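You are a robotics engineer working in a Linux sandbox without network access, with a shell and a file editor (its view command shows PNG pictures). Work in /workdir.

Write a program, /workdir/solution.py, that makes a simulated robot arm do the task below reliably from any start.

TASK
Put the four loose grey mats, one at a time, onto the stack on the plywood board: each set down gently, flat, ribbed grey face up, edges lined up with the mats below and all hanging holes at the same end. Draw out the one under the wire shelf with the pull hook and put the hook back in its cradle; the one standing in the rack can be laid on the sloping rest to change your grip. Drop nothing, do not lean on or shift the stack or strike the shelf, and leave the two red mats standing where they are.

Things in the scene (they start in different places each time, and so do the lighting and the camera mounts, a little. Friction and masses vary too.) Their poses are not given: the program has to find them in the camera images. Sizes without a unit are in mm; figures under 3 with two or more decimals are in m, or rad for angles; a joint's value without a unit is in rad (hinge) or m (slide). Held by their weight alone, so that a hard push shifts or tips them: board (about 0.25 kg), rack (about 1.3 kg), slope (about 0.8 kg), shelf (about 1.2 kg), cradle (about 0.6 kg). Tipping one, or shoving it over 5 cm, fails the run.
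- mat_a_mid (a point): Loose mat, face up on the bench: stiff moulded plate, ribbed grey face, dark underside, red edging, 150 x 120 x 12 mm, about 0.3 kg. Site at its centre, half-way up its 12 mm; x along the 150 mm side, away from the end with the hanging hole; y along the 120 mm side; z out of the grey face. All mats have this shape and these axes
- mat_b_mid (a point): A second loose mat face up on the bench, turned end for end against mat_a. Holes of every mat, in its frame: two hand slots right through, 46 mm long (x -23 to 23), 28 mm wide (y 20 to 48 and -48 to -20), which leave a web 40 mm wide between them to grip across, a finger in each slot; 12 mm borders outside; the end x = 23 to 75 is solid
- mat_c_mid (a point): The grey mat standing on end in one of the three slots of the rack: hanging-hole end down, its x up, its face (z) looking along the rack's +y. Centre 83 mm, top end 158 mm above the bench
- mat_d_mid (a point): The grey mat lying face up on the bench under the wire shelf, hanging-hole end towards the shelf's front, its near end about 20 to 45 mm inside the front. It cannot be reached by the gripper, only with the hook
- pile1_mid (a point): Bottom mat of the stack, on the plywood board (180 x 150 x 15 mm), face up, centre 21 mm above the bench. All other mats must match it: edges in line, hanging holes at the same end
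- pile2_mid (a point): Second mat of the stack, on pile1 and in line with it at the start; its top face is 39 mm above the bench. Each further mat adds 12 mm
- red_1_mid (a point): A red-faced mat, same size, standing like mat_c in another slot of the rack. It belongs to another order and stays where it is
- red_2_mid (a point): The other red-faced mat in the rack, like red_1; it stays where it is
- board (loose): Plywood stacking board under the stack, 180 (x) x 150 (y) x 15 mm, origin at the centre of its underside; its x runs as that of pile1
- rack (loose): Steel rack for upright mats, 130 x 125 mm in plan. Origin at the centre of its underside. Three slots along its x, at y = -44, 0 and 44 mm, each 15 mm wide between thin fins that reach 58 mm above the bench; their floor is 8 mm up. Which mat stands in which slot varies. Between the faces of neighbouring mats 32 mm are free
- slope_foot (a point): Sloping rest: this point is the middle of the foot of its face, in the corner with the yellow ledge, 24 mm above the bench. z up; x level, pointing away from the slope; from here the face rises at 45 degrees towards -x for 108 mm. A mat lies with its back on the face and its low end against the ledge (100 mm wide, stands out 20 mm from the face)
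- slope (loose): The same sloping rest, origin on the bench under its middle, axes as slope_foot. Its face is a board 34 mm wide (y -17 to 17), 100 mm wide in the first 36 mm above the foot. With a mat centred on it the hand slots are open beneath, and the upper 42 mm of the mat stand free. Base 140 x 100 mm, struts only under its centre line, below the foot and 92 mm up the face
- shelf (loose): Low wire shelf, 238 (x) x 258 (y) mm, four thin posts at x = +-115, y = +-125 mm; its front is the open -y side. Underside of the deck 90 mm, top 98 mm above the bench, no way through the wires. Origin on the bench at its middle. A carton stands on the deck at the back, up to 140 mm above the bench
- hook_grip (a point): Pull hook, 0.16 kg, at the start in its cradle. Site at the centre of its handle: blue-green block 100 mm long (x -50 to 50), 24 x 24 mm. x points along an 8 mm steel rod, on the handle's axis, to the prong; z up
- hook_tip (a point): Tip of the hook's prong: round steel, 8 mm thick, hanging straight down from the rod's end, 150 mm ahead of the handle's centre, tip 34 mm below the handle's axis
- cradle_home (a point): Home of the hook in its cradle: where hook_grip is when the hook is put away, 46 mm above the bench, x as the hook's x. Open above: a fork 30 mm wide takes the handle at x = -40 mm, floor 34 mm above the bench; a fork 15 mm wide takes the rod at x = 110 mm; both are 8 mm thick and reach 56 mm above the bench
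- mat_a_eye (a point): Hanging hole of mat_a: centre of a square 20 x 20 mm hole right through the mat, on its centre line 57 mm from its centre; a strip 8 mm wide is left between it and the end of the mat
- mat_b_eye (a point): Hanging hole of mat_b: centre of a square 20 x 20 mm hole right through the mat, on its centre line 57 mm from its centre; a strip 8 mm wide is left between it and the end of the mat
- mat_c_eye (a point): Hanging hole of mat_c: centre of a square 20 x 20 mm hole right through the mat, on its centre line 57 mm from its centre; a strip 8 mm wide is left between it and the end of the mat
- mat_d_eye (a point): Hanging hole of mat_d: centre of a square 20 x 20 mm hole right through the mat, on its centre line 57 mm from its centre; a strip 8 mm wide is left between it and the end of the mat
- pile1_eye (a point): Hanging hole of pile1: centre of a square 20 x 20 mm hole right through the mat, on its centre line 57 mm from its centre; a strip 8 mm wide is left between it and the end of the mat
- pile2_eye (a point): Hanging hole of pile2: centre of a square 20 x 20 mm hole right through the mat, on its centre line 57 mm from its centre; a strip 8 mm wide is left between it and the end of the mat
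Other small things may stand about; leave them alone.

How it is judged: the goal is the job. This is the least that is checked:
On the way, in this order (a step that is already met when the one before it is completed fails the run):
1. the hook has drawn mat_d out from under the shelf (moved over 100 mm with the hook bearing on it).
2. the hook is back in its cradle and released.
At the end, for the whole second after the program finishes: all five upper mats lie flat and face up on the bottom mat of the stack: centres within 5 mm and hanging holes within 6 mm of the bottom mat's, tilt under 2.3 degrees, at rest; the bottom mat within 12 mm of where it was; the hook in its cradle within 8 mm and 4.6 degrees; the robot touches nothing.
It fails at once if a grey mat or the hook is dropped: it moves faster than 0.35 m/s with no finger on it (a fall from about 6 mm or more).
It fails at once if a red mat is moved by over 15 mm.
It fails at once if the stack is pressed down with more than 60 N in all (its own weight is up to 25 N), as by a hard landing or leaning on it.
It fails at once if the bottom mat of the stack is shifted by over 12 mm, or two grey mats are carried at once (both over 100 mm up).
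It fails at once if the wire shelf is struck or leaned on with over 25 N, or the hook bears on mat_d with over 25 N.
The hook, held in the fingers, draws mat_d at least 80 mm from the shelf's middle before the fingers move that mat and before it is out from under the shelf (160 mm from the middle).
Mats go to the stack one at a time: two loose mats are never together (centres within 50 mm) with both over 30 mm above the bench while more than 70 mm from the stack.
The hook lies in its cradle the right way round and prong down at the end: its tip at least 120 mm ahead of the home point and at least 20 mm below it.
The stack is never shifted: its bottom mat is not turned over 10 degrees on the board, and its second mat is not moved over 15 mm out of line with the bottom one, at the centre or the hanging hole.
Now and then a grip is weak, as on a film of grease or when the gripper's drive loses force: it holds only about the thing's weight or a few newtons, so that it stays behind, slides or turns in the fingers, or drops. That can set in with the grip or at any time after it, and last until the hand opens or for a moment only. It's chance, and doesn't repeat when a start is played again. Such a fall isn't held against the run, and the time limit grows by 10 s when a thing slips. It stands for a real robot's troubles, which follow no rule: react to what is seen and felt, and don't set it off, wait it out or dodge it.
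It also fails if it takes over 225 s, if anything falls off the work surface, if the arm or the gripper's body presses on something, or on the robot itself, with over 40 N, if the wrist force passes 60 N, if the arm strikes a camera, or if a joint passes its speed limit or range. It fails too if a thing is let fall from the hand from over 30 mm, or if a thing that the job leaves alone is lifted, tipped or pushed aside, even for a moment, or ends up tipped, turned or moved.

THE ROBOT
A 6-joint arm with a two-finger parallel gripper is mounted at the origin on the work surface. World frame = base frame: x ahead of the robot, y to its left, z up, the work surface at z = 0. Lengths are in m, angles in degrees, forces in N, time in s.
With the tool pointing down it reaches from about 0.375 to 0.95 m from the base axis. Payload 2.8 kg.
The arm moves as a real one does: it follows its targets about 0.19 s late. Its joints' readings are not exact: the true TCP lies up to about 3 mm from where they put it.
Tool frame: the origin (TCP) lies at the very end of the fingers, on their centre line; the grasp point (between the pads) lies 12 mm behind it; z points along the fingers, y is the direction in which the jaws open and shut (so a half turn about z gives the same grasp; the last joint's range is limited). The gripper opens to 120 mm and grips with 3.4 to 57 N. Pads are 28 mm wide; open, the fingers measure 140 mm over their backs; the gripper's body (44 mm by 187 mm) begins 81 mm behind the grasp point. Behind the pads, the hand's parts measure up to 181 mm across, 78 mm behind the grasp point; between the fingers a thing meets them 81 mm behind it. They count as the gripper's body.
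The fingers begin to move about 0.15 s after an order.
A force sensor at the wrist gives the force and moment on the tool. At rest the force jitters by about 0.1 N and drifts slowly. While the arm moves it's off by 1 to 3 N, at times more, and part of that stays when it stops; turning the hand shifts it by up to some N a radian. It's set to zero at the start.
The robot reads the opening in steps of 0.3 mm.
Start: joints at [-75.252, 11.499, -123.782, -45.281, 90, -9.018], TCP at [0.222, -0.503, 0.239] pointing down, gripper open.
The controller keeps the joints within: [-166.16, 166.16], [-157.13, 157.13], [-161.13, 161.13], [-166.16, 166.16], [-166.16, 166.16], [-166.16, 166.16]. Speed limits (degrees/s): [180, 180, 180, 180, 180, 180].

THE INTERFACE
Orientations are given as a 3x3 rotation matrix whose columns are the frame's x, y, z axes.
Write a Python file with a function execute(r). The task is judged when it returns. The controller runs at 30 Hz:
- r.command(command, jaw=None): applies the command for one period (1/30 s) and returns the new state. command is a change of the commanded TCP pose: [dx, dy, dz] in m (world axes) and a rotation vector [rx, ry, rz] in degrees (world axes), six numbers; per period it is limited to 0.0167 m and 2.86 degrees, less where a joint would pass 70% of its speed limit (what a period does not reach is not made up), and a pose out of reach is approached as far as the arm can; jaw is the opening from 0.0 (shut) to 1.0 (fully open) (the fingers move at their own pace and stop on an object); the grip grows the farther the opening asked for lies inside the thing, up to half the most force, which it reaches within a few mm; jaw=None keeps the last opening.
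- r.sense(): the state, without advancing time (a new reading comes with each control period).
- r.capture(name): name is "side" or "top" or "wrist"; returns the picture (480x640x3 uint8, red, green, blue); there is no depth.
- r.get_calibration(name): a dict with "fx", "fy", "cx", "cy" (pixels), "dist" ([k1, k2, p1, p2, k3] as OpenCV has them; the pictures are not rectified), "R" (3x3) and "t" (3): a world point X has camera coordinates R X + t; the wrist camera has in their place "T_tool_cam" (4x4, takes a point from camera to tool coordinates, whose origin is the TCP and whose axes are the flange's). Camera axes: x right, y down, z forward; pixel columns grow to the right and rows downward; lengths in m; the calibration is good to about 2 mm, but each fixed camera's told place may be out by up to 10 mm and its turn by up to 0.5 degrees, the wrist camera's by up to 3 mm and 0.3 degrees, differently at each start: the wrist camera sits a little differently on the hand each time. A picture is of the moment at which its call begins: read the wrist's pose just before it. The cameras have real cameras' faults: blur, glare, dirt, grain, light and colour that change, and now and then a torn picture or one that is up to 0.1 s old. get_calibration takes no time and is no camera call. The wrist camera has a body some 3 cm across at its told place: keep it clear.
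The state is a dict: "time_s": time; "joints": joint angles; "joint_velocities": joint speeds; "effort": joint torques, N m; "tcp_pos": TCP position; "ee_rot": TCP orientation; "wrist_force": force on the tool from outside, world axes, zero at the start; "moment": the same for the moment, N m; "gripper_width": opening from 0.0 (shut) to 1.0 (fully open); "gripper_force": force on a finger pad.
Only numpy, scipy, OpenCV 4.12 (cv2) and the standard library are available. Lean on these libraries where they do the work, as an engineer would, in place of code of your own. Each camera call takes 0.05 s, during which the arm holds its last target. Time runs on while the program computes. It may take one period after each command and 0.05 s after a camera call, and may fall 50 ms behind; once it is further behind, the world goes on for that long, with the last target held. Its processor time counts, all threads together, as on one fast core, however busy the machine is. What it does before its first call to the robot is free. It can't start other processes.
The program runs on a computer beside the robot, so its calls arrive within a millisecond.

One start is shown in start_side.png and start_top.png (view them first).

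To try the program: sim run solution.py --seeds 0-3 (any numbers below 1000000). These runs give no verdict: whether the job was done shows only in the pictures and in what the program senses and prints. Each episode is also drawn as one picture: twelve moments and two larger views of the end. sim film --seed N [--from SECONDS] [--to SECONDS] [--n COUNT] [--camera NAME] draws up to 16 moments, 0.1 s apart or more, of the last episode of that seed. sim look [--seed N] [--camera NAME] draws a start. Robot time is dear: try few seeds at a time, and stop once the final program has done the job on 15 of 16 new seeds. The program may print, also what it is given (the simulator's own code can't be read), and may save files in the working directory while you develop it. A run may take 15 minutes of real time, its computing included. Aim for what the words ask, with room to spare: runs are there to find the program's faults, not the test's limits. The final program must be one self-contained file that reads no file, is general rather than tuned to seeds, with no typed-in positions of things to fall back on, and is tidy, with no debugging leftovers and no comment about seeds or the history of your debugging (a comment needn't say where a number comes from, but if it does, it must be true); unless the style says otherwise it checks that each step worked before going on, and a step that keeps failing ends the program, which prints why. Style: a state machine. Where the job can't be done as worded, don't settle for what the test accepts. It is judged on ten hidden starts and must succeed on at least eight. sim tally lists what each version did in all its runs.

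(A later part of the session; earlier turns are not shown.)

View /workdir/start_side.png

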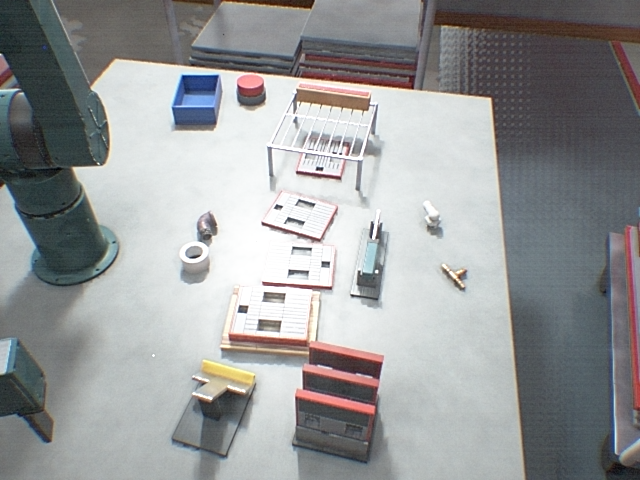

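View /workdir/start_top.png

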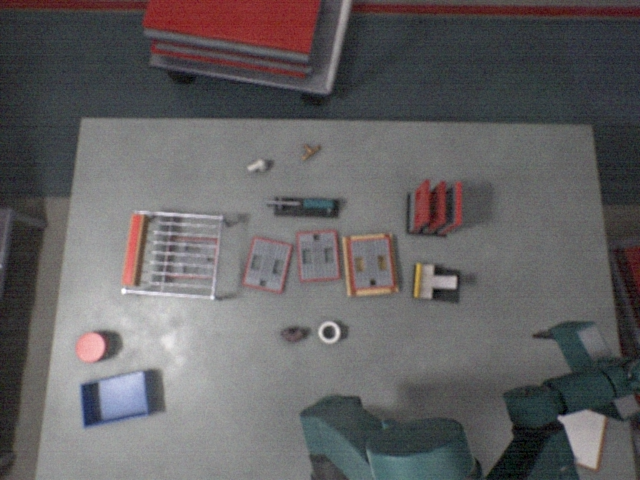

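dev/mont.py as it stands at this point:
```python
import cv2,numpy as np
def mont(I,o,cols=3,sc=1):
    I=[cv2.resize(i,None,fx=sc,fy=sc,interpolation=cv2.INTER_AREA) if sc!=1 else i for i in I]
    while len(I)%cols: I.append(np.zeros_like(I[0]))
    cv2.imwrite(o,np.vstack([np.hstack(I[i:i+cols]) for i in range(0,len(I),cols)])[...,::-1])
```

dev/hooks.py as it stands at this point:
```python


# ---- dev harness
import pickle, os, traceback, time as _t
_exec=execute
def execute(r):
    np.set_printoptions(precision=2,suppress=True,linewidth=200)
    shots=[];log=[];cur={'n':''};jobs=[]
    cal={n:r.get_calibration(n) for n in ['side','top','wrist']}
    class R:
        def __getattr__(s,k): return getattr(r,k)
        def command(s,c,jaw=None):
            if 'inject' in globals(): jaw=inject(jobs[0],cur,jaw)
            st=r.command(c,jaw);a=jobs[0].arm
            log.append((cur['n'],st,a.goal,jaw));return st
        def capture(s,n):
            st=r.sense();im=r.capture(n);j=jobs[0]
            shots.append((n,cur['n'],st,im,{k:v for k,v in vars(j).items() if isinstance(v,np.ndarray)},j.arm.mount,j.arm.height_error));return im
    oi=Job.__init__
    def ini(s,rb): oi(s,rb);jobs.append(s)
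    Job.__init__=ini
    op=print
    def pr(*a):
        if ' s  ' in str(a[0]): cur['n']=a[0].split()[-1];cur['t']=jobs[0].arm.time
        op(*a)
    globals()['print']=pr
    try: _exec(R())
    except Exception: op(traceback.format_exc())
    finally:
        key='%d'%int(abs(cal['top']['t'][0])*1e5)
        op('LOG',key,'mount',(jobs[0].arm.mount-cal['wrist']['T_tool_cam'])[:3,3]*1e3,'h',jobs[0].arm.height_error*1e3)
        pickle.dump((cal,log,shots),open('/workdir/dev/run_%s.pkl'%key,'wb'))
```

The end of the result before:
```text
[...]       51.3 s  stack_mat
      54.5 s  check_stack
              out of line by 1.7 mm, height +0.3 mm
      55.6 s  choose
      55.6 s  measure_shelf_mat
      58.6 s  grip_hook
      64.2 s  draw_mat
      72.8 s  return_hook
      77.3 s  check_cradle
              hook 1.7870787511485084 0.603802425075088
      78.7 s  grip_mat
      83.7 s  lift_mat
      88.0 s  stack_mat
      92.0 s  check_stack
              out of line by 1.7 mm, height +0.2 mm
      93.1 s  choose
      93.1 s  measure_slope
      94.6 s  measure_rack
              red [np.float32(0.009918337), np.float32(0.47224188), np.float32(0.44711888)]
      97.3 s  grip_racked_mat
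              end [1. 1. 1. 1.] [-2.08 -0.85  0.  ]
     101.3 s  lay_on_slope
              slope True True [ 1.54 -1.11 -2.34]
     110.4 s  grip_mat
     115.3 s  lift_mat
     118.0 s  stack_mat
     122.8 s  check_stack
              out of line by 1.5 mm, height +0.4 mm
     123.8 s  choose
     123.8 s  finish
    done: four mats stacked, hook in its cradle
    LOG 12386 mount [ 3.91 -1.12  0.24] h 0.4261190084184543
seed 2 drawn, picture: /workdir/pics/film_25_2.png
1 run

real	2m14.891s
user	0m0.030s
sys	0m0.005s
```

View /workdir/pics/film_25_2.png

```bash
cd /workdir/dev; cat > rv.py <<'E'
import pickle,sys,numpy as np,cv2
from mont import mont
np.set_printoptions(precision=1,suppress=True,linewidth=200)
cal,log,shots=pickle.load(open('run_%s.pkl'%sys.argv[1],'rb'))
if sys.argv[2]=='pics':
    t0,t1=map(float,sys.argv[3:5]);I=[]
    for s in shots:
        if t0<=s[2]['time_s']<=t1:
            im=s[3].copy();cv2.putText(im,'%s %.1f'%(s[1],s[2]['time_s']),(5,470),0,.8,(255,255,0),2);I.append(im)
    mont(I,'a.png',*((3,1) if len(I)<=9 else (4,.75) if len(I)<=20 else (6,.5)))
elif sys.argv[2]=='log':
    t0,t1,k=map(float,sys.argv[3:6])
    for n,s,g,j in [x for x in log if t0<=x[1]['time_s']<=t1][::int(k)]:
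        print('%.2f'%s['time_s'],n,s['tcp_pos']*1e3,(s['tcp_pos']-g[:3,3])*1e3,'F',s['wrist_force'],'M',np.round(s['moment']*100),'w %.1f %.1f f %.1f'%(j*120,s['gripper_width']*120,s['gripper_force']))
else:
    import itertools
    for n,G in itertools.groupby(log,lambda x:x[0]):
        G=list(G);F=np.array([x[1]['wrist_force'] for x in G]);i=np.argmax(np.linalg.norm(F,axis=1))
        print(n,'%.1f'%G[i][1]['time_s'],F[i],'j6 %.0f'%max(abs(x[1]['joints'][5]) for x in G))
E
python3 rv.py 12386 f; python3 rv.py 12386 log 13 21.5 2;  python3 rv.py 12386 pics 0 130
```

View /workdir/dev/a.png

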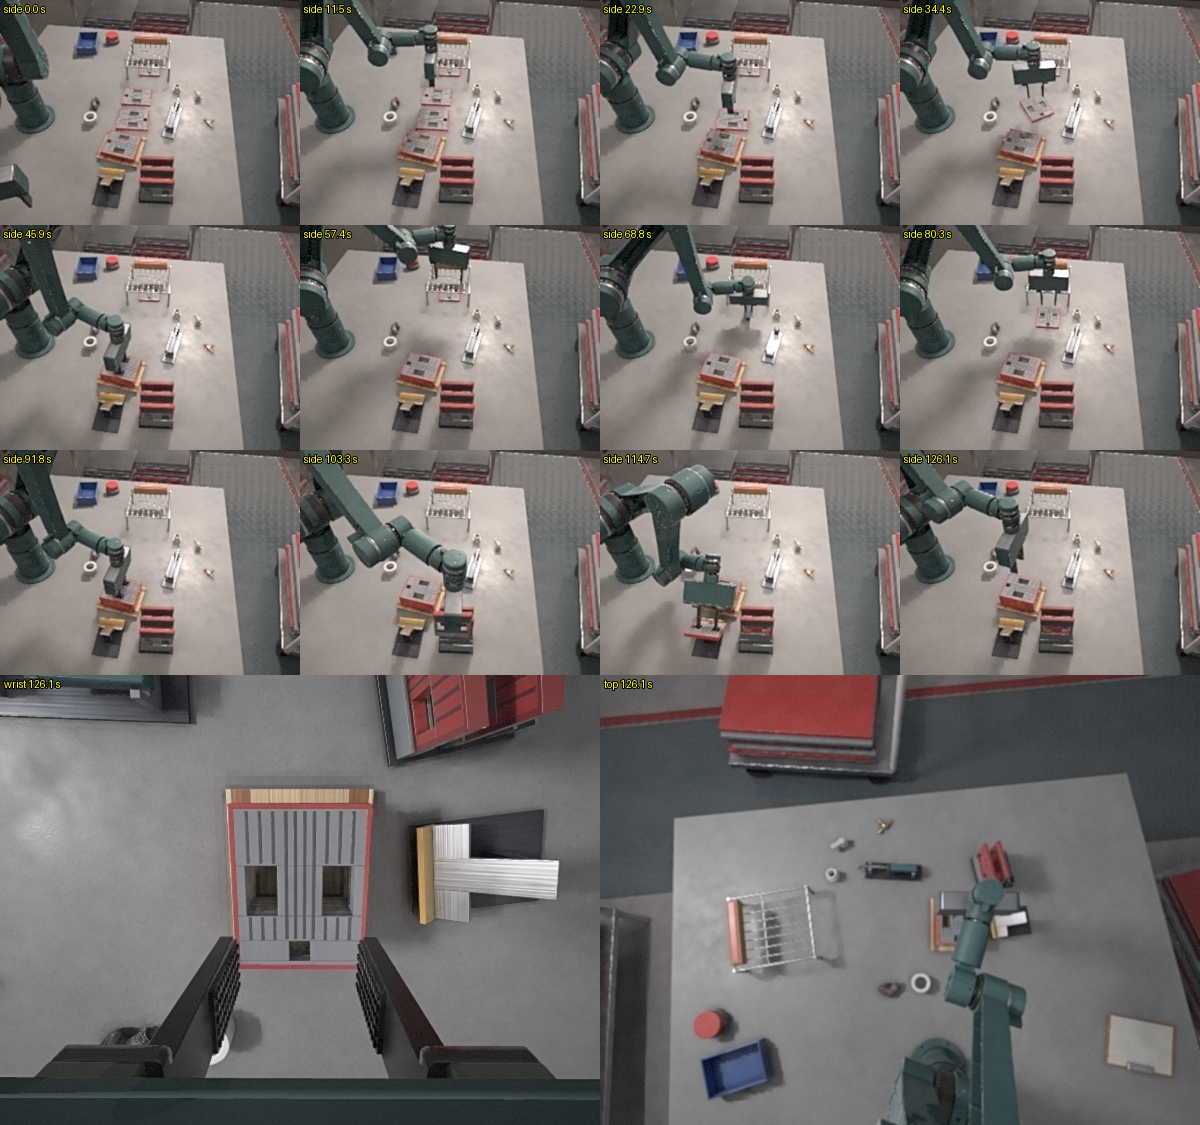

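```text
calibrate 1.9 [-2.3 -2.7  2.9] j6 98
measure_bench_mats 10.1 [-0.6 -1.3  4.2] j6 98
grip_mat 14.4 [-12.4  -1.4  22.4] j6 11
lift_mat 15.5 [-0.  -0.9  7.5] j6 11
stack_mat 20.1 [-2.1 -0.2  6.9] j6 18
check_stack 21.2 [-1.5  2.1 -1.5] j6 18
grip_mat 25.8 [-7.   1.6 13.7] j6 18
lift_mat 27.6 [-2.3 -2.9 -3.9] j6 8
turn_mat 31.3 [-1.9 -0.1  7.8] j6 60
grip_mat 37.6 [-11.5  -0.6  22.1] j6 120
lift_mat 38.8 [-3.2 -2.3 10.6] j6 120
stack_mat 45.4 [-2.2  0.1  6.3] j6 18
check_stack 46.6 [-0.3 -3.4 -1.1] j6 18
grip_mat 48.1 [ 1.8 -2.7  2.6] j6 18
lift_mat 50.5 [-1.1 -0.4 -4.5] j6 18
stack_mat 53.7 [-2.   0.2  7.1] j6 18
check_stack 55.1 [-2.  -1.2  1.4] j6 18
measure_shelf_mat 56.9 [ 2.9  2.3 -4.4] j6 61
grip_hook 59.7 [-1.2 -3.4 -2.4] j6 90
draw_mat 65.4 [-1.9 -3.4 -2.1] j6 108
return_hook 76.2 [-1.4 -0.3  5.6] j6 106
check_cradle 77.6 [-0.3  2.2 -1.8] j6 89
grip_mat 82.6 [-9.4 -2.9 14.2] j6 86
lift_mat 86.2 [-0.6  1.7 -5.7] j6 88
stack_mat 91.2 [-2.  -0.   6.1] j6 18
check_stack 92.6 [1.2 0.2 2. ] j6 18
measure_slope 93.7 [3.  0.  1.9] j6 44
measure_rack 95.6 [ 3.3  2.1 -0.9] j6 44
grip_racked_mat 98.9 [-1.7  0.6  3.2] j6 44
lay_on_slope 109.0 [-2.5 -2.4  5.7] j6 66
grip_mat 113.4 [0.8 2.2 4.1] j6 66
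lift_mat 117.2 [-0.6 -0.1 -3.6] j6 53
stack_mat 122.0 [-1.7  0.1  7.2] j6 38
check_stack 123.3 [ 0.9 -2.4  2. ] j6 18
finish 124.4 [-1.5  0.7 -0.6] j6 18
13.00 grip_mat [468.3 212.   18.7] [0.7 0.2 4.1] F [ 0.1 -0.3  0.8] M [-1. -1.  0.] w 58.0 58.1 f 0.0
13.07 grip_mat [468.1 212.   17. ] [0.5 0.2 5. ] F [0.2 0.  0.4] M [-1. -1.  0.] w 58.0 58.1 f 0.0
13.13 grip_mat [468.2 212.   14.9] [0.5 0.1 5.5] F [0.2 0.2 1. ] M [-2. -1. -0.] w 58.0 58.1 f 0.0
13.20 grip_mat [468.  211.9  12.3] [0.3 0.1 5.4] F [ 0.4 -0.5  0.4] M [-1. -1.  0.] w 58.0 58.1 f 0.0
13.27 grip_mat [467.7 211.8   9.6] [0.1 0.  4. ] F [0.4 1.2 0.5] M [-2. -0. -1.] w 58.0 58.1 f 0.0
13.33 grip_mat [467.5 211.7   7.4] [-0.2 -0.1  1.9] F [0.1 0.2 0. ] M [-1. -1.  0.] w 58.0 58.1 f 0.0
13.40 grip_mat [467.5 211.8   6.2] [-0.2 -0.1  0.7] F [ 0.2 -0.3  0.5] M [-1. -0. -1.] w 58.0 58.1 f 0.0
13.47 grip_mat [467.6 211.8   5.8] [-0.1 -0.   0.3] F [-0.  -0.2  0.7] M [-1. -0. -1.] w 58.0 58.1 f 0.0
13.53 grip_mat [467.7 211.8   5.7] [0.  0.  0.2] F [-0.   0.   0.5] M [-1. -1.  0.] w 58.0 58.1 f 0.0
13.60 grip_mat [467.7 211.8   5.7] [0.1 0.  0.2] F [-0.2 -0.4  0.7] M [-2. -0. -0.] w 58.0 58.1 f 0.0
13.67 grip_mat [467.7 212.1   5.6] [0.1 0.3 0.9] F [ 0.  -0.3  0.8] M [-0.  0. -0.] w 58.0 58.1 f 0.0
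13.73 grip_mat [467.7 212.2   5.4] [0.1 0.4 1.4] F [ 0.1 -0.1  0.7] M [-1. -0.  0.] w 58.0 58.1 f 0.0
13.80 grip_mat [467.7 212.2   4.8] [-0.   0.4  1.6] F [-0.  -0.4  0.7] M [-1. -1.  1.] w 58.0 58.1 f 0.0
13.87 grip_mat [467.6 212.2   4. ] [-0.1  0.4  1.6] F [ 0.1 -0.3  0.2] M [-1. -1.  0.] w 58.0 58.1 f 0.0
13.93 grip_mat [467.6 212.2   3.2] [-0.1  0.4  1.6] F [ 0.4 -0.1  0.5] M [-1. -1.  0.] w 58.0 58.1 f 0.0
14.00 grip_mat [467.6 212.2   2.4] [-0.1  0.4  1.6] F [-0.1 -0.5  0.6] M [-1. -0.  1.] w 58.0 58.1 f 0.0
14.07 grip_mat [467.6 212.2   1.6] [-0.1  0.3  1.6] F [ 0.4 -0.2  0.7] M [-1. -0. -0.] w 58.0 58.1 f 0.0
14.13 grip_mat [467.6 212.2   0.8] [-0.1  0.4  1.6] F [0.4 0.  0.8] M [-1. -1. -0.] w 58.0 58.1 f 0.0
14.20 grip_mat [467.6 212.2   0. ] [-0.1  0.3  1.6] F [ 0.  -0.4  0.7] M [-1. -1.  1.] w 58.0 58.1 f 0.0
14.27 grip_mat [467.6 212.2  -0.4] [-0.1  0.3  2. ] F [-2.7  0.2  5.3] M [-13.  46.  -7.] w 58.0 58.1 f 2.1
14.33 grip_mat [467.6 212.2  -0.4] [-0.   0.3  2.7] F [-9.4 -0.  17.6] M [-66. 199. -30.] w 58.0 58.1 f 8.4
14.40 grip_mat [467.6 212.2  -0.4] [-0.   0.3 -0.5] F [-12.4  -1.4  22.4] M [-90. 271. -31.] w 58.0 58.1 f 11.0
14.47 grip_mat [467.6 212.2  -0.5] [-0.   0.3 -0.8] F [-11.7  -0.8  21.1] M [-84. 245. -37.] w 58.0 58.1 f 10.1
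14.53 grip_mat [467.7 212.2  -0.4] [-0.   0.3 -1.4] F [-12.1  -0.8  21.4] M [-86. 257. -36.] w 58.0 58.1 f 10.5
14.60 grip_mat [467.7 212.2  -0.4] [ 0.   0.4 -1.7] F [-12.1  -0.8  21.9] M [-87. 262. -36.] w 58.0 58.1 f 10.7
14.67 grip_mat [467.7 212.1  -0.4] [-0.   0.3 -1.7] F [-11.9  -0.6  22. ] M [-86. 260. -36.] w 54.1 58.1 f 10.6
14.73 grip_mat [467.6 212.2  -0.5] [-0.   0.3 -1.8] F [-12.2  -0.9  21.9] M [-87. 259. -37.] w 50.1 58.1 f 10.6
14.80 grip_mat [468.  211.8  -0.5] [ 0.3 -0.  -1.8] F [-11.3  -3.8  21.7] M [-90. 245.  -9.] w 46.1 56.4 f 10.8
14.87 grip_mat [468.7 211.9  -0.4] [ 1.   0.1 -1.7] F [-1.7 -1.4 10. ] M [-36.  49.  -1.] w 42.1 53.0 f 5.0
14.93 grip_mat [468.8 211.8  -0.4] [ 1.1 -0.  -1.7] F [ 0.1 -1.1  7.4] M [-25.   6.   0.] w 38.1 48.9 f 3.5
15.00 grip_mat [468.8 211.9  -0.4] [ 1.1  0.1 -1.7] F [ 0.1 -0.8  7.4] M [-23.   2.   0.] w 34.1 44.9 f 3.4
15.07 grip_mat [468.8 211.9  -0.4] [ 1.1  0.1 -1.7] F [-0.1 -1.1  7.8] M [-26.   4.  -0.] w 30.1 40.9 f 3.5
15.13 grip_mat [468.8 211.9  -0.4] [ 1.1  0.1 -1.7] F [ 0.  -0.9  7.6] M [-23.   3.   1.] w 26.1 39.7 f 28.9
15.20 grip_mat [468.8 211.9  -0.4] [ 1.1  0.1 -1.7] F [ 0.2 -0.8  7.3] M [-24.   0.   1.] w 26.1 39.7 f 29.0
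15.27 grip_mat [468.8 211.9  -0.4] [ 1.1  0.1 -1.7] F [ 0.1 -0.9  7.4] M [-23.   1.   1.] w 26.1 39.7 f 29.1
15.33 grip_mat [468.8 211.9  -0.4] [ 1.1  0.1 -1.7] F [-0.1 -0.7  7.5] M [-23.   2.   2.] w 26.1 39.7 f 29.1
15.40 grip_mat [468.8 211.9  -0.4] [ 1.1  0.1 -1.7] F [-0.  -0.8  7.6] M [-22.   2.   1.] w 26.1 39.7 f 29.1
15.47 grip_mat [468.8 211.9  -0.4] [ 1.1  0.1 -1.7] F [ 0.1 -0.9  7.5] M [-23.   2.   0.] w 26.1 39.7 f 29.1
15.53 lift_mat [468.8 211.9  -0.4] [ 1.1  0.1 -1.9] F [-0.  -0.9  7.5] M [-24.   2.   1.] w 26.1 39.7 f 29.1
15.60 lift_mat [468.8 211.9  -0.4] [ 1.1  0.1 -4.2] F [ 0.6 -0.7  5.9] M [-18. -15.   1.] w 26.1 39.7 f 28.9
15.67 lift_mat [468.2 211.8  -0.4] [ 0.5 -0.  -8.5] F [ 1.7  0.5 -1.4] M [ -1. -33.   1.] w 26.1 39.7 f 28.6
15.73 lift_mat [467.2 211.9   1.2] [ -0.5   0.1 -11.6] F [-0.6  0.5 -3.8] M [ 1. 14. -0.] w 26.1 39.7 f 28.5
15.80 lift_mat [469.6 212.2   6.4] [ 1.9  0.4 -9.9] F [ 1.2  0.8 -1.3] M [ -3. -10.  -0.] w 26.1 39.7 f 28.5
15.87 lift_mat [470.3 212.7  11.6] [ 2.6  0.9 -5.7] F [ 0.1  0.5 -1.9] M [ 3. -4. -1.] w 26.1 39.7 f 28.5
15.93 lift_mat [469.7 212.4  14.5] [ 2.   0.6 -2.8] F [ 0.8  0.2 -2.3] M [-3.  0.  0.] w 26.1 39.7 f 28.5
16.00 lift_mat [469.1 212.4  16. ] [ 1.4  0.5 -1.3] F [-0.1 -0.4 -2.9] M [ 0. -0.  0.] w 26.1 39.7 f 28.5
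16.07 lift_mat [468.6 212.1  16.5] [ 0.9  0.3 -0.8] F [ 0.2 -0.  -2.9] M [-3. -1. -1.] w 26.1 39.7 f 28.5
16.18 lift_mat [468.  212.   16.6] [ 0.3  0.2 -0.8] F [-0.1 -0.2 -3.1] M [-1.  1.  1.] w 26.1 39.7 f 28.5
16.25 lift_mat [467.7 211.9  16.7] [ 0.   0.1 -3.4] F [ 0.1 -0.2 -3.1] M [-1. -2. -0.] w 26.1 39.7 f 28.5
16.32 lift_mat [467.2 211.7  17.6] [-0.5 -0.1 -9.5] F [ 0.1 -0.1 -3.5] M [-0. -2. -0.] w 26.1 39.7 f 28.5
16.38 lift_mat [466.5 211.6  20.9] [ -1.1  -0.2 -15.7] F [ 0.  -0.9 -3.4] M [-1.  1.  1.] w 26.1 39.7 f 28.5
16.45 lift_mat [466.9 211.7  27.6] [ -0.8  -0.1 -17.7] F [-0.3 -0.5 -4.5] M [-1.  1. -0.] w 26.1 39.7 f 28.5
16.52 lift_mat [467.7 212.   35.9] [  0.    0.1 -14.2] F [ 0.2 -1.4 -2.4] M [-0. -2.  0.] w 26.1 39.7 f 28.5
16.58 stack_mat [468.5 212.2  43.3] [ 0.8  0.4 -7.7] F [ 0.4 -0.8 -2.4] M [-1. -2. -0.] w 26.1 39.7 f 28.5
16.65 stack_mat [468.8 212.2  47.8] [ 1.1  0.8 -3.2] F [ 0.4 -0.3 -2.2] M [ 0. -3.  0.] w 26.1 39.7 f 28.5
16.72 stack_mat [468.2 212.1  49.5] [ 0.6  3.3 -1.5] F [-0.2 -0.5 -2.7] M [-0. -2. -1.] w 26.1 39.7 f 28.5
16.78 stack_mat [467.1 211.7  50. ] [-0.2  9.9 -1.1] F [-0.6  0.4 -3.3] M [10. -0. -0.] w 26.1 39.7 f 28.5
16.85 stack_mat [466.2 208.2  49.8] [-0.7 18.1 -1.2] F [ 0.5  0.6 -2.5] M [14. -4.  0.] w 26.1 39.7 f 28.5
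16.92 stack_mat [464.5 200.2  48.6] [-1.9 25.2 -2.5] F [ 0.5 -0.3 -1.5] M [12.  4. -1.] w 26.1 39.7 f 28.5
16.98 stack_mat [464.1 188.7  48.5] [-1.7 30.  -2.6] F [-0.2  0.1 -4.6] M [7. 0. 1.] w 26.1 39.7 f 28.5
17.05 stack_mat [464.5 175.1  48.9] [-0.8 32.7 -2.2] F [ 0.9  1.3 -2.3] M [ 5. -5. -0.] w 26.1 39.7 f 28.5
17.12 stack_mat [464.  160.1  48.8] [-0.7 34.  -2.3] F [-0.2  2.3 -3.9] M [ 1. -2. -0.] w 26.1 39.7 f 28.5
17.18 stack_mat [463.5 144.6  48.7] [-0.6 34.8 -2.3] F [-2.3 -1.3 -3.3] M [ 0. -3.  0.] w 26.1 39.7 f 28.5
17.25 stack_mat [463.1 128.7  48.8] [-0.5 35.2 -2.2] F [ 0.5  1.6 -3.3] M [ 0. -2.  0.] w 26.1 39.7 f 28.5
17.32 stack_mat [462.7 112.6  48.9] [-0.3 35.5 -2.2] F [ 1.   1.4 -1.7] M [-1. -3.  0.] w 26.1 39.7 f 28.5
17.38 stack_mat [462.2  96.5  48.9] [-0.3 35.7 -2.1] F [-0.7  2.3 -2.5] M [-1. -2. -0.] w 26.1 39.7 f 28.5
17.45 stack_mat [461.7  80.4  48.9] [-0.2 35.9 -2.1] F [ 0.7  0.4 -5.3] M [-1. -1.  1.] w 26.1 39.7 f 28.5
17.52 stack_mat [461.3  64.2  49. ] [-0.1 36.  -2.1] F [ 0.1  0.5 -3.2] M [-1. -2.  0.] w 26.1 39.7 f 28.5
17.58 stack_mat [460.9  48.1  49.1] [ 0.1 36.2 -2. ] F [ 2.   0.2 -2.4] M [-2. -2.  0.] w 26.1 39.7 f 28.5
17.65 stack_mat [460.4  31.8  49.2] [ 0.2 36.3 -1.9] F [-0.4 -1.1 -1.9] M [ 2. -2.  0.] w 26.1 39.7 f 28.5
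17.72 stack_mat [460.   15.5  49.3] [ 0.3 36.3 -1.7] F [ 0.1 -1.1 -3.9] M [-1. -2. -1.] w 26.1 39.7 f 28.5
17.78 stack_mat [459.5  -0.8  49.4] [ 0.4 36.4 -1.6] F [-1.   0.1 -4.5] M [-1. -2. -0.] w 26.1 39.7 f 28.5
17.85 stack_mat [459.1 -17.   49.5] [ 0.6 36.5 -1.5] F [-0.9  1.2 -1.9] M [-1. -1. -1.] w 26.1 39.7 f 28.5
17.92 stack_mat [458.4 -33.2  49.6] [ 0.4 36.5 -1.4] F [-0.  -1.5 -2.5] M [-2. -6.  1.] w 26.1 39.7 f 28.5
17.98 stack_mat [456.8 -49.2  49.6] [-0.6 36.5 -1.5] F [-0.5  0.5 -2. ] M [-2. -3.  1.] w 26.1 39.7 f 28.5
18.05 stack_mat [455.  -64.8  49.6] [-2.  34.6 -1.4] F [ 0.5 -1.4 -1.4] M [-4.  2. -1.] w 26.1 39.7 f 28.5
18.12 stack_mat [454.5 -79.8  50.1] [-2.1 29.  -0.9] F [ 1.3  0.1 -2.8] M [-7. -1. -0.] w 26.1 39.7 f 28.5
18.18 stack_mat [454.6 -92.8  50.6] [-1.8 20.6 -0.4] F [ 2.3 -3.  -2.7] M [-16.  -5.  -1.] w 26.1 39.7 f 28.5
18.25 stack_mat [ 454.  -101.9   50.5] [-2.4 12.7 -0.5] F [ 0.4 -0.6 -2.8] M [-13.   5.  -0.] w 26.1 39.7 f 28.5
18.32 stack_mat [ 454.5 -107.6   50.7] [-1.9  7.1 -0.3] F [ 1.4 -0.7 -2.8] M [-10.  -1.  -1.] w 26.1 39.7 f 28.5
18.38 stack_mat [ 455.3 -110.8   51.1] [-1.2  3.9  0. ] F [ 0.8 -1.2 -3. ] M [-7. -2. -0.] w 26.1 39.7 f 28.5
18.45 stack_mat [ 455.7 -112.3   51.2] [-0.7  2.4  0.2] F [ 0.3  0.2 -3.1] M [-3. -1. -1.] w 26.1 39.7 f 28.5
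18.52 stack_mat [ 456.1 -113.1   51.3] [-0.4  1.6  0.3] F [ 0.4  0.5 -3.7] M [-2. -1. -0.] w 26.1 39.7 f 28.5
18.58 stack_mat [ 456.3 -113.5   51.4] [-0.1  1.1  0.3] F [ 0.1  0.1 -3.1] M [-0. -1. -0.] w 26.1 39.7 f 28.5
18.70 stack_mat [ 456.7 -114.1   51.5] [0.2 0.5 0.6] F [ 0.1 -0.4 -2.9] M [-1. -0. -1.] w 26.1 39.7 f 28.5
18.77 stack_mat [ 456.8 -114.4   51.6] [0.4 0.3 2.3] F [ 0.4  0.  -3. ] M [ 0. -0.  1.] w 26.1 39.7 f 28.5
18.83 stack_mat [ 456.9 -114.5   51. ] [0.5 0.2 4.8] F [ 1.2  0.  -2.3] M [-2. -6. -0.] w 26.1 39.7 f 28.5
18.90 stack_mat [ 455.6 -114.1   47.9] [-0.8  0.6  4.2] F [ 0.4 -0.2 -4. ] M [-1.  3. -0.] w 26.1 39.7 f 28.5
18.97 stack_mat [ 455.  -114.    45.1] [-1.4  0.7  2.1] F [-0.   0.5 -3.9] M [1. 3. 0.] w 26.1 39.7 f 28.5
19.03 stack_mat [ 455.4 -114.4   43.6] [-1.1  0.4  0.5] F [-0.1 -0.  -3.6] M [-2. -2.  0.] w 26.1 39.7 f 28.5
19.10 stack_mat [ 455.5 -114.5   42.7] [-0.9  0.2 -0.3] F [ 0.2 -0.3 -3.4] M [-1. -1. -1.] w 26.1 39.7 f 28.5
19.17 stack_mat [ 455.7 -114.6   42.5] [-0.7  0.1 -0.6] F [-0.1 -0.1 -2.8] M [-0. -1.  0.] w 26.1 39.7 f 28.5
19.23 stack_mat [ 456.  -114.7   42.5] [-0.5 -0.  -0.6] F [ 0.1 -0.3 -3. ] M [-1. -2.  0.] w 26.1 39.7 f 28.5
19.30 stack_mat [ 456.1 -114.8   42.6] [-0.3 -0.1 -0.5] F [ 0.2 -0.1 -3. ] M [ 0. -1. -0.] w 26.1 39.7 f 28.5
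19.37 stack_mat [ 456.2 -114.8   42.6] [-0.2 -0.1 -0.2] F [ 0.1 -0.2 -3.1] M [ 0. -0. -0.] w 26.1 39.7 f 28.5
19.43 stack_mat [ 456.3 -114.9   42.5] [-0.1 -0.2  0.3] F [-0.   0.  -3.1] M [ 0. -0.  0.] w 26.1 39.7 f 28.5
19.50 stack_mat [ 456.4 -114.9   42.3] [-0.1 -0.2  0.5] F [ 0.3 -0.2 -3.2] M [-0. -0.  0.] w 26.1 39.7 f 28.5
19.57 stack_mat [ 456.3 -114.9   41.8] [-0.1 -0.2  0.6] F [ 0.1 -0.1 -3.3] M [-0. -0. -0.] w 26.1 39.7 f 28.5
19.63 stack_mat [ 456.3 -114.9   41.3] [-0.2 -0.2  0.6] F [ 0.2 -0.4 -3.1] M [-0. -1. -0.] w 26.1 39.7 f 28.5
19.70 stack_mat [ 456.3 -114.9   40.7] [-0.1 -0.2  0.6] F [-0.1 -0.2 -3.2] M [-0. -1. -0.] w 26.1 39.7 f 28.5
19.77 stack_mat [ 456.4 -114.9   40.3] [-0.1 -0.2  0.6] F [ 0.2 -0.1 -2.8] M [-0. -1.  0.] w 26.1 39.7 f 28.5
19.83 stack_mat [ 456.3 -114.9   39.7] [-0.1 -0.2  0.6] F [ 0.  -0.3 -3.1] M [-0. -1.  0.] w 26.1 39.7 f 28.5
19.90 stack_mat [ 456.3 -114.9   39.2] [-0.1 -0.2  0.6] F [-0.5  0.  -3. ] M [1. 1. 0.] w 26.1 39.7 f 28.5
19.97 stack_mat [ 456.7 -114.9   38.9] [ 0.2 -0.2  0.9] F [-0.8 -0.1 -1. ] M [14.  3.  3.] w 26.1 39.7 f 28.5
20.03 stack_mat [ 457.1 -115.    38.9] [ 0.7 -0.2  1.4] F [-1.5 -0.   3.5] M [38. 24.  7.] w 26.1 39.7 f 28.5
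20.10 stack_mat [ 457.6 -115.    38.7] [ 1.1 -0.3 -0.5] F [-2.1 -0.2  6.9] M [56. 44.  8.] w 29.1 39.7 f 28.5
20.17 stack_mat [ 457.6 -115.    38.8] [ 1.2 -0.3 -0.5] F [-1.7 -0.5  5.9] M [47. 35.  8.] w 35.1 39.7 f 28.5
20.23 stack_mat [ 457.6 -115.    38.8] [ 1.2 -0.3 -0.5] F [-1.5  0.1  6.1] M [53. 35.  9.] w 41.1 39.7 f 28.5
20.30 stack_mat [ 457.6 -115.    38.8] [ 1.2 -0.3 -0.5] F [-1.8 -0.3  6.1] M [51. 35.  8.] w 47.1 39.7 f 28.5
20.37 stack_mat [ 457.5 -115.1   38.7] [ 1.1 -0.4 -0.6] F [-0.1  0.1  0.9] M [12. -9. -2.] w 53.1 40.3 f 0.4
20.43 stack_mat [ 457.  -115.2   38.3] [ 0.6 -0.5 -1. ] F [-0.7 -0.5  0.3] M [-4.  6.  0.] w 54.0 43.7 f 0.0
20.50 stack_mat [ 457.5 -115.2   38.6] [ 1.1 -0.5 -0.7] F [0.5 0.1 0.8] M [ 1. -4.  0.] w 54.0 48.9 f 0.0
20.57 stack_mat [ 457.1 -115.1   38.3] [ 0.7 -0.4 -1. ] F [-0.1 -0.2 -0.2] M [1. 2. 1.] w 54.0 52.7 f 0.0
20.63 stack_mat [ 457.3 -115.2   38.5] [ 0.9 -0.5 -1. ] F [0.  0.1 0.9] M [-1. -1.  0.] w 54.0 53.5 f 0.0
20.70 stack_mat [ 456.6 -114.9   37.9] [ 0.2 -0.2 -4.5] F [ 0.6  0.9 -0.2] M [ 2. -1.  0.] w 54.0 53.8 f 0.0
20.77 stack_mat [ 456.4 -114.9   38.9] [ 0.  -0.2 -8.9] F [0.3 0.4 0. ] M [1. 2. 0.] w 54.0 54.1 f 0.0
20.83 stack_mat [ 457.5 -115.3   42.7] [  1.   -0.6 -10.8] F [-0.7  0.   0.2] M [-1.  0.  0.] w 54.0 54.1 f 0.0
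20.90 stack_mat [ 458.9 -115.9   48.2] [ 2.5 -1.2 -9.9] F [-0.7 -1.5  0.6] M [-2. -2. -1.] w 54.0 54.1 f 0.0
20.97 check_stack [ 459.4 -116.1   53.6] [ 3.  -1.4 -5.7] F [ 1.1 -0.8  1.5] M [-1. -1.  0.] w 58.0 54.1 f 0.0
21.03 check_stack [ 458.8 -115.9   57. ] [ 2.4 -1.2 -3.4] F [0.1 0.7 1.6] M [-1. -0. -0.] w 58.0 54.1 f 0.0
21.10 check_stack [ 457.8 -115.4   58.8] [ 1.5 -0.7 -8.1] F [0.4 0.3 0.4] M [-0. -1.  0.] w 58.0 55.0 f 0.0
21.17 check_stack [ 456.3 -114.7   61.5] [  0.1  -0.  -19.8] F [-0.2  0.2 -0.2] M [ 1. -1.  0.] w 58.0 57.3 f 0.0
21.23 check_stack [ 455.2 -114.3   68.8] [ -0.7   0.3 -32.1] F [-1.5  2.1 -1.5] M [-1.  0. -0.] w 58.0 57.8 f 0.0
21.30 check_stack [ 455.2 -114.4   82.1] [ -0.5   0.1 -38.6] F [-0.6  2.5 -1. ] M [ 0. -0. -1.] w 58.0 57.8 f 0.0
21.37 check_stack [ 455.8 -114.7   99.4] [  0.4  -0.2 -35.8] F [-0.5  0.8  1.5] M [-2. -3.  0.] w 58.0 57.8 f 0.0
21.43 check_stack [ 455.4 -114.4  115.9] [  0.    0.1 -25.7] F [ 0.4 -1.4  1.5] M [-1. -1. -1.] w 58.0 58.1 f 0.0
21.50 check_stack [ 454.3 -113.8  128. ] [ -1.1   0.7 -14.7] F [1.4 0.  1.2] M [-1. -1.  0.] w 58.0 58.1 f 0.0
```

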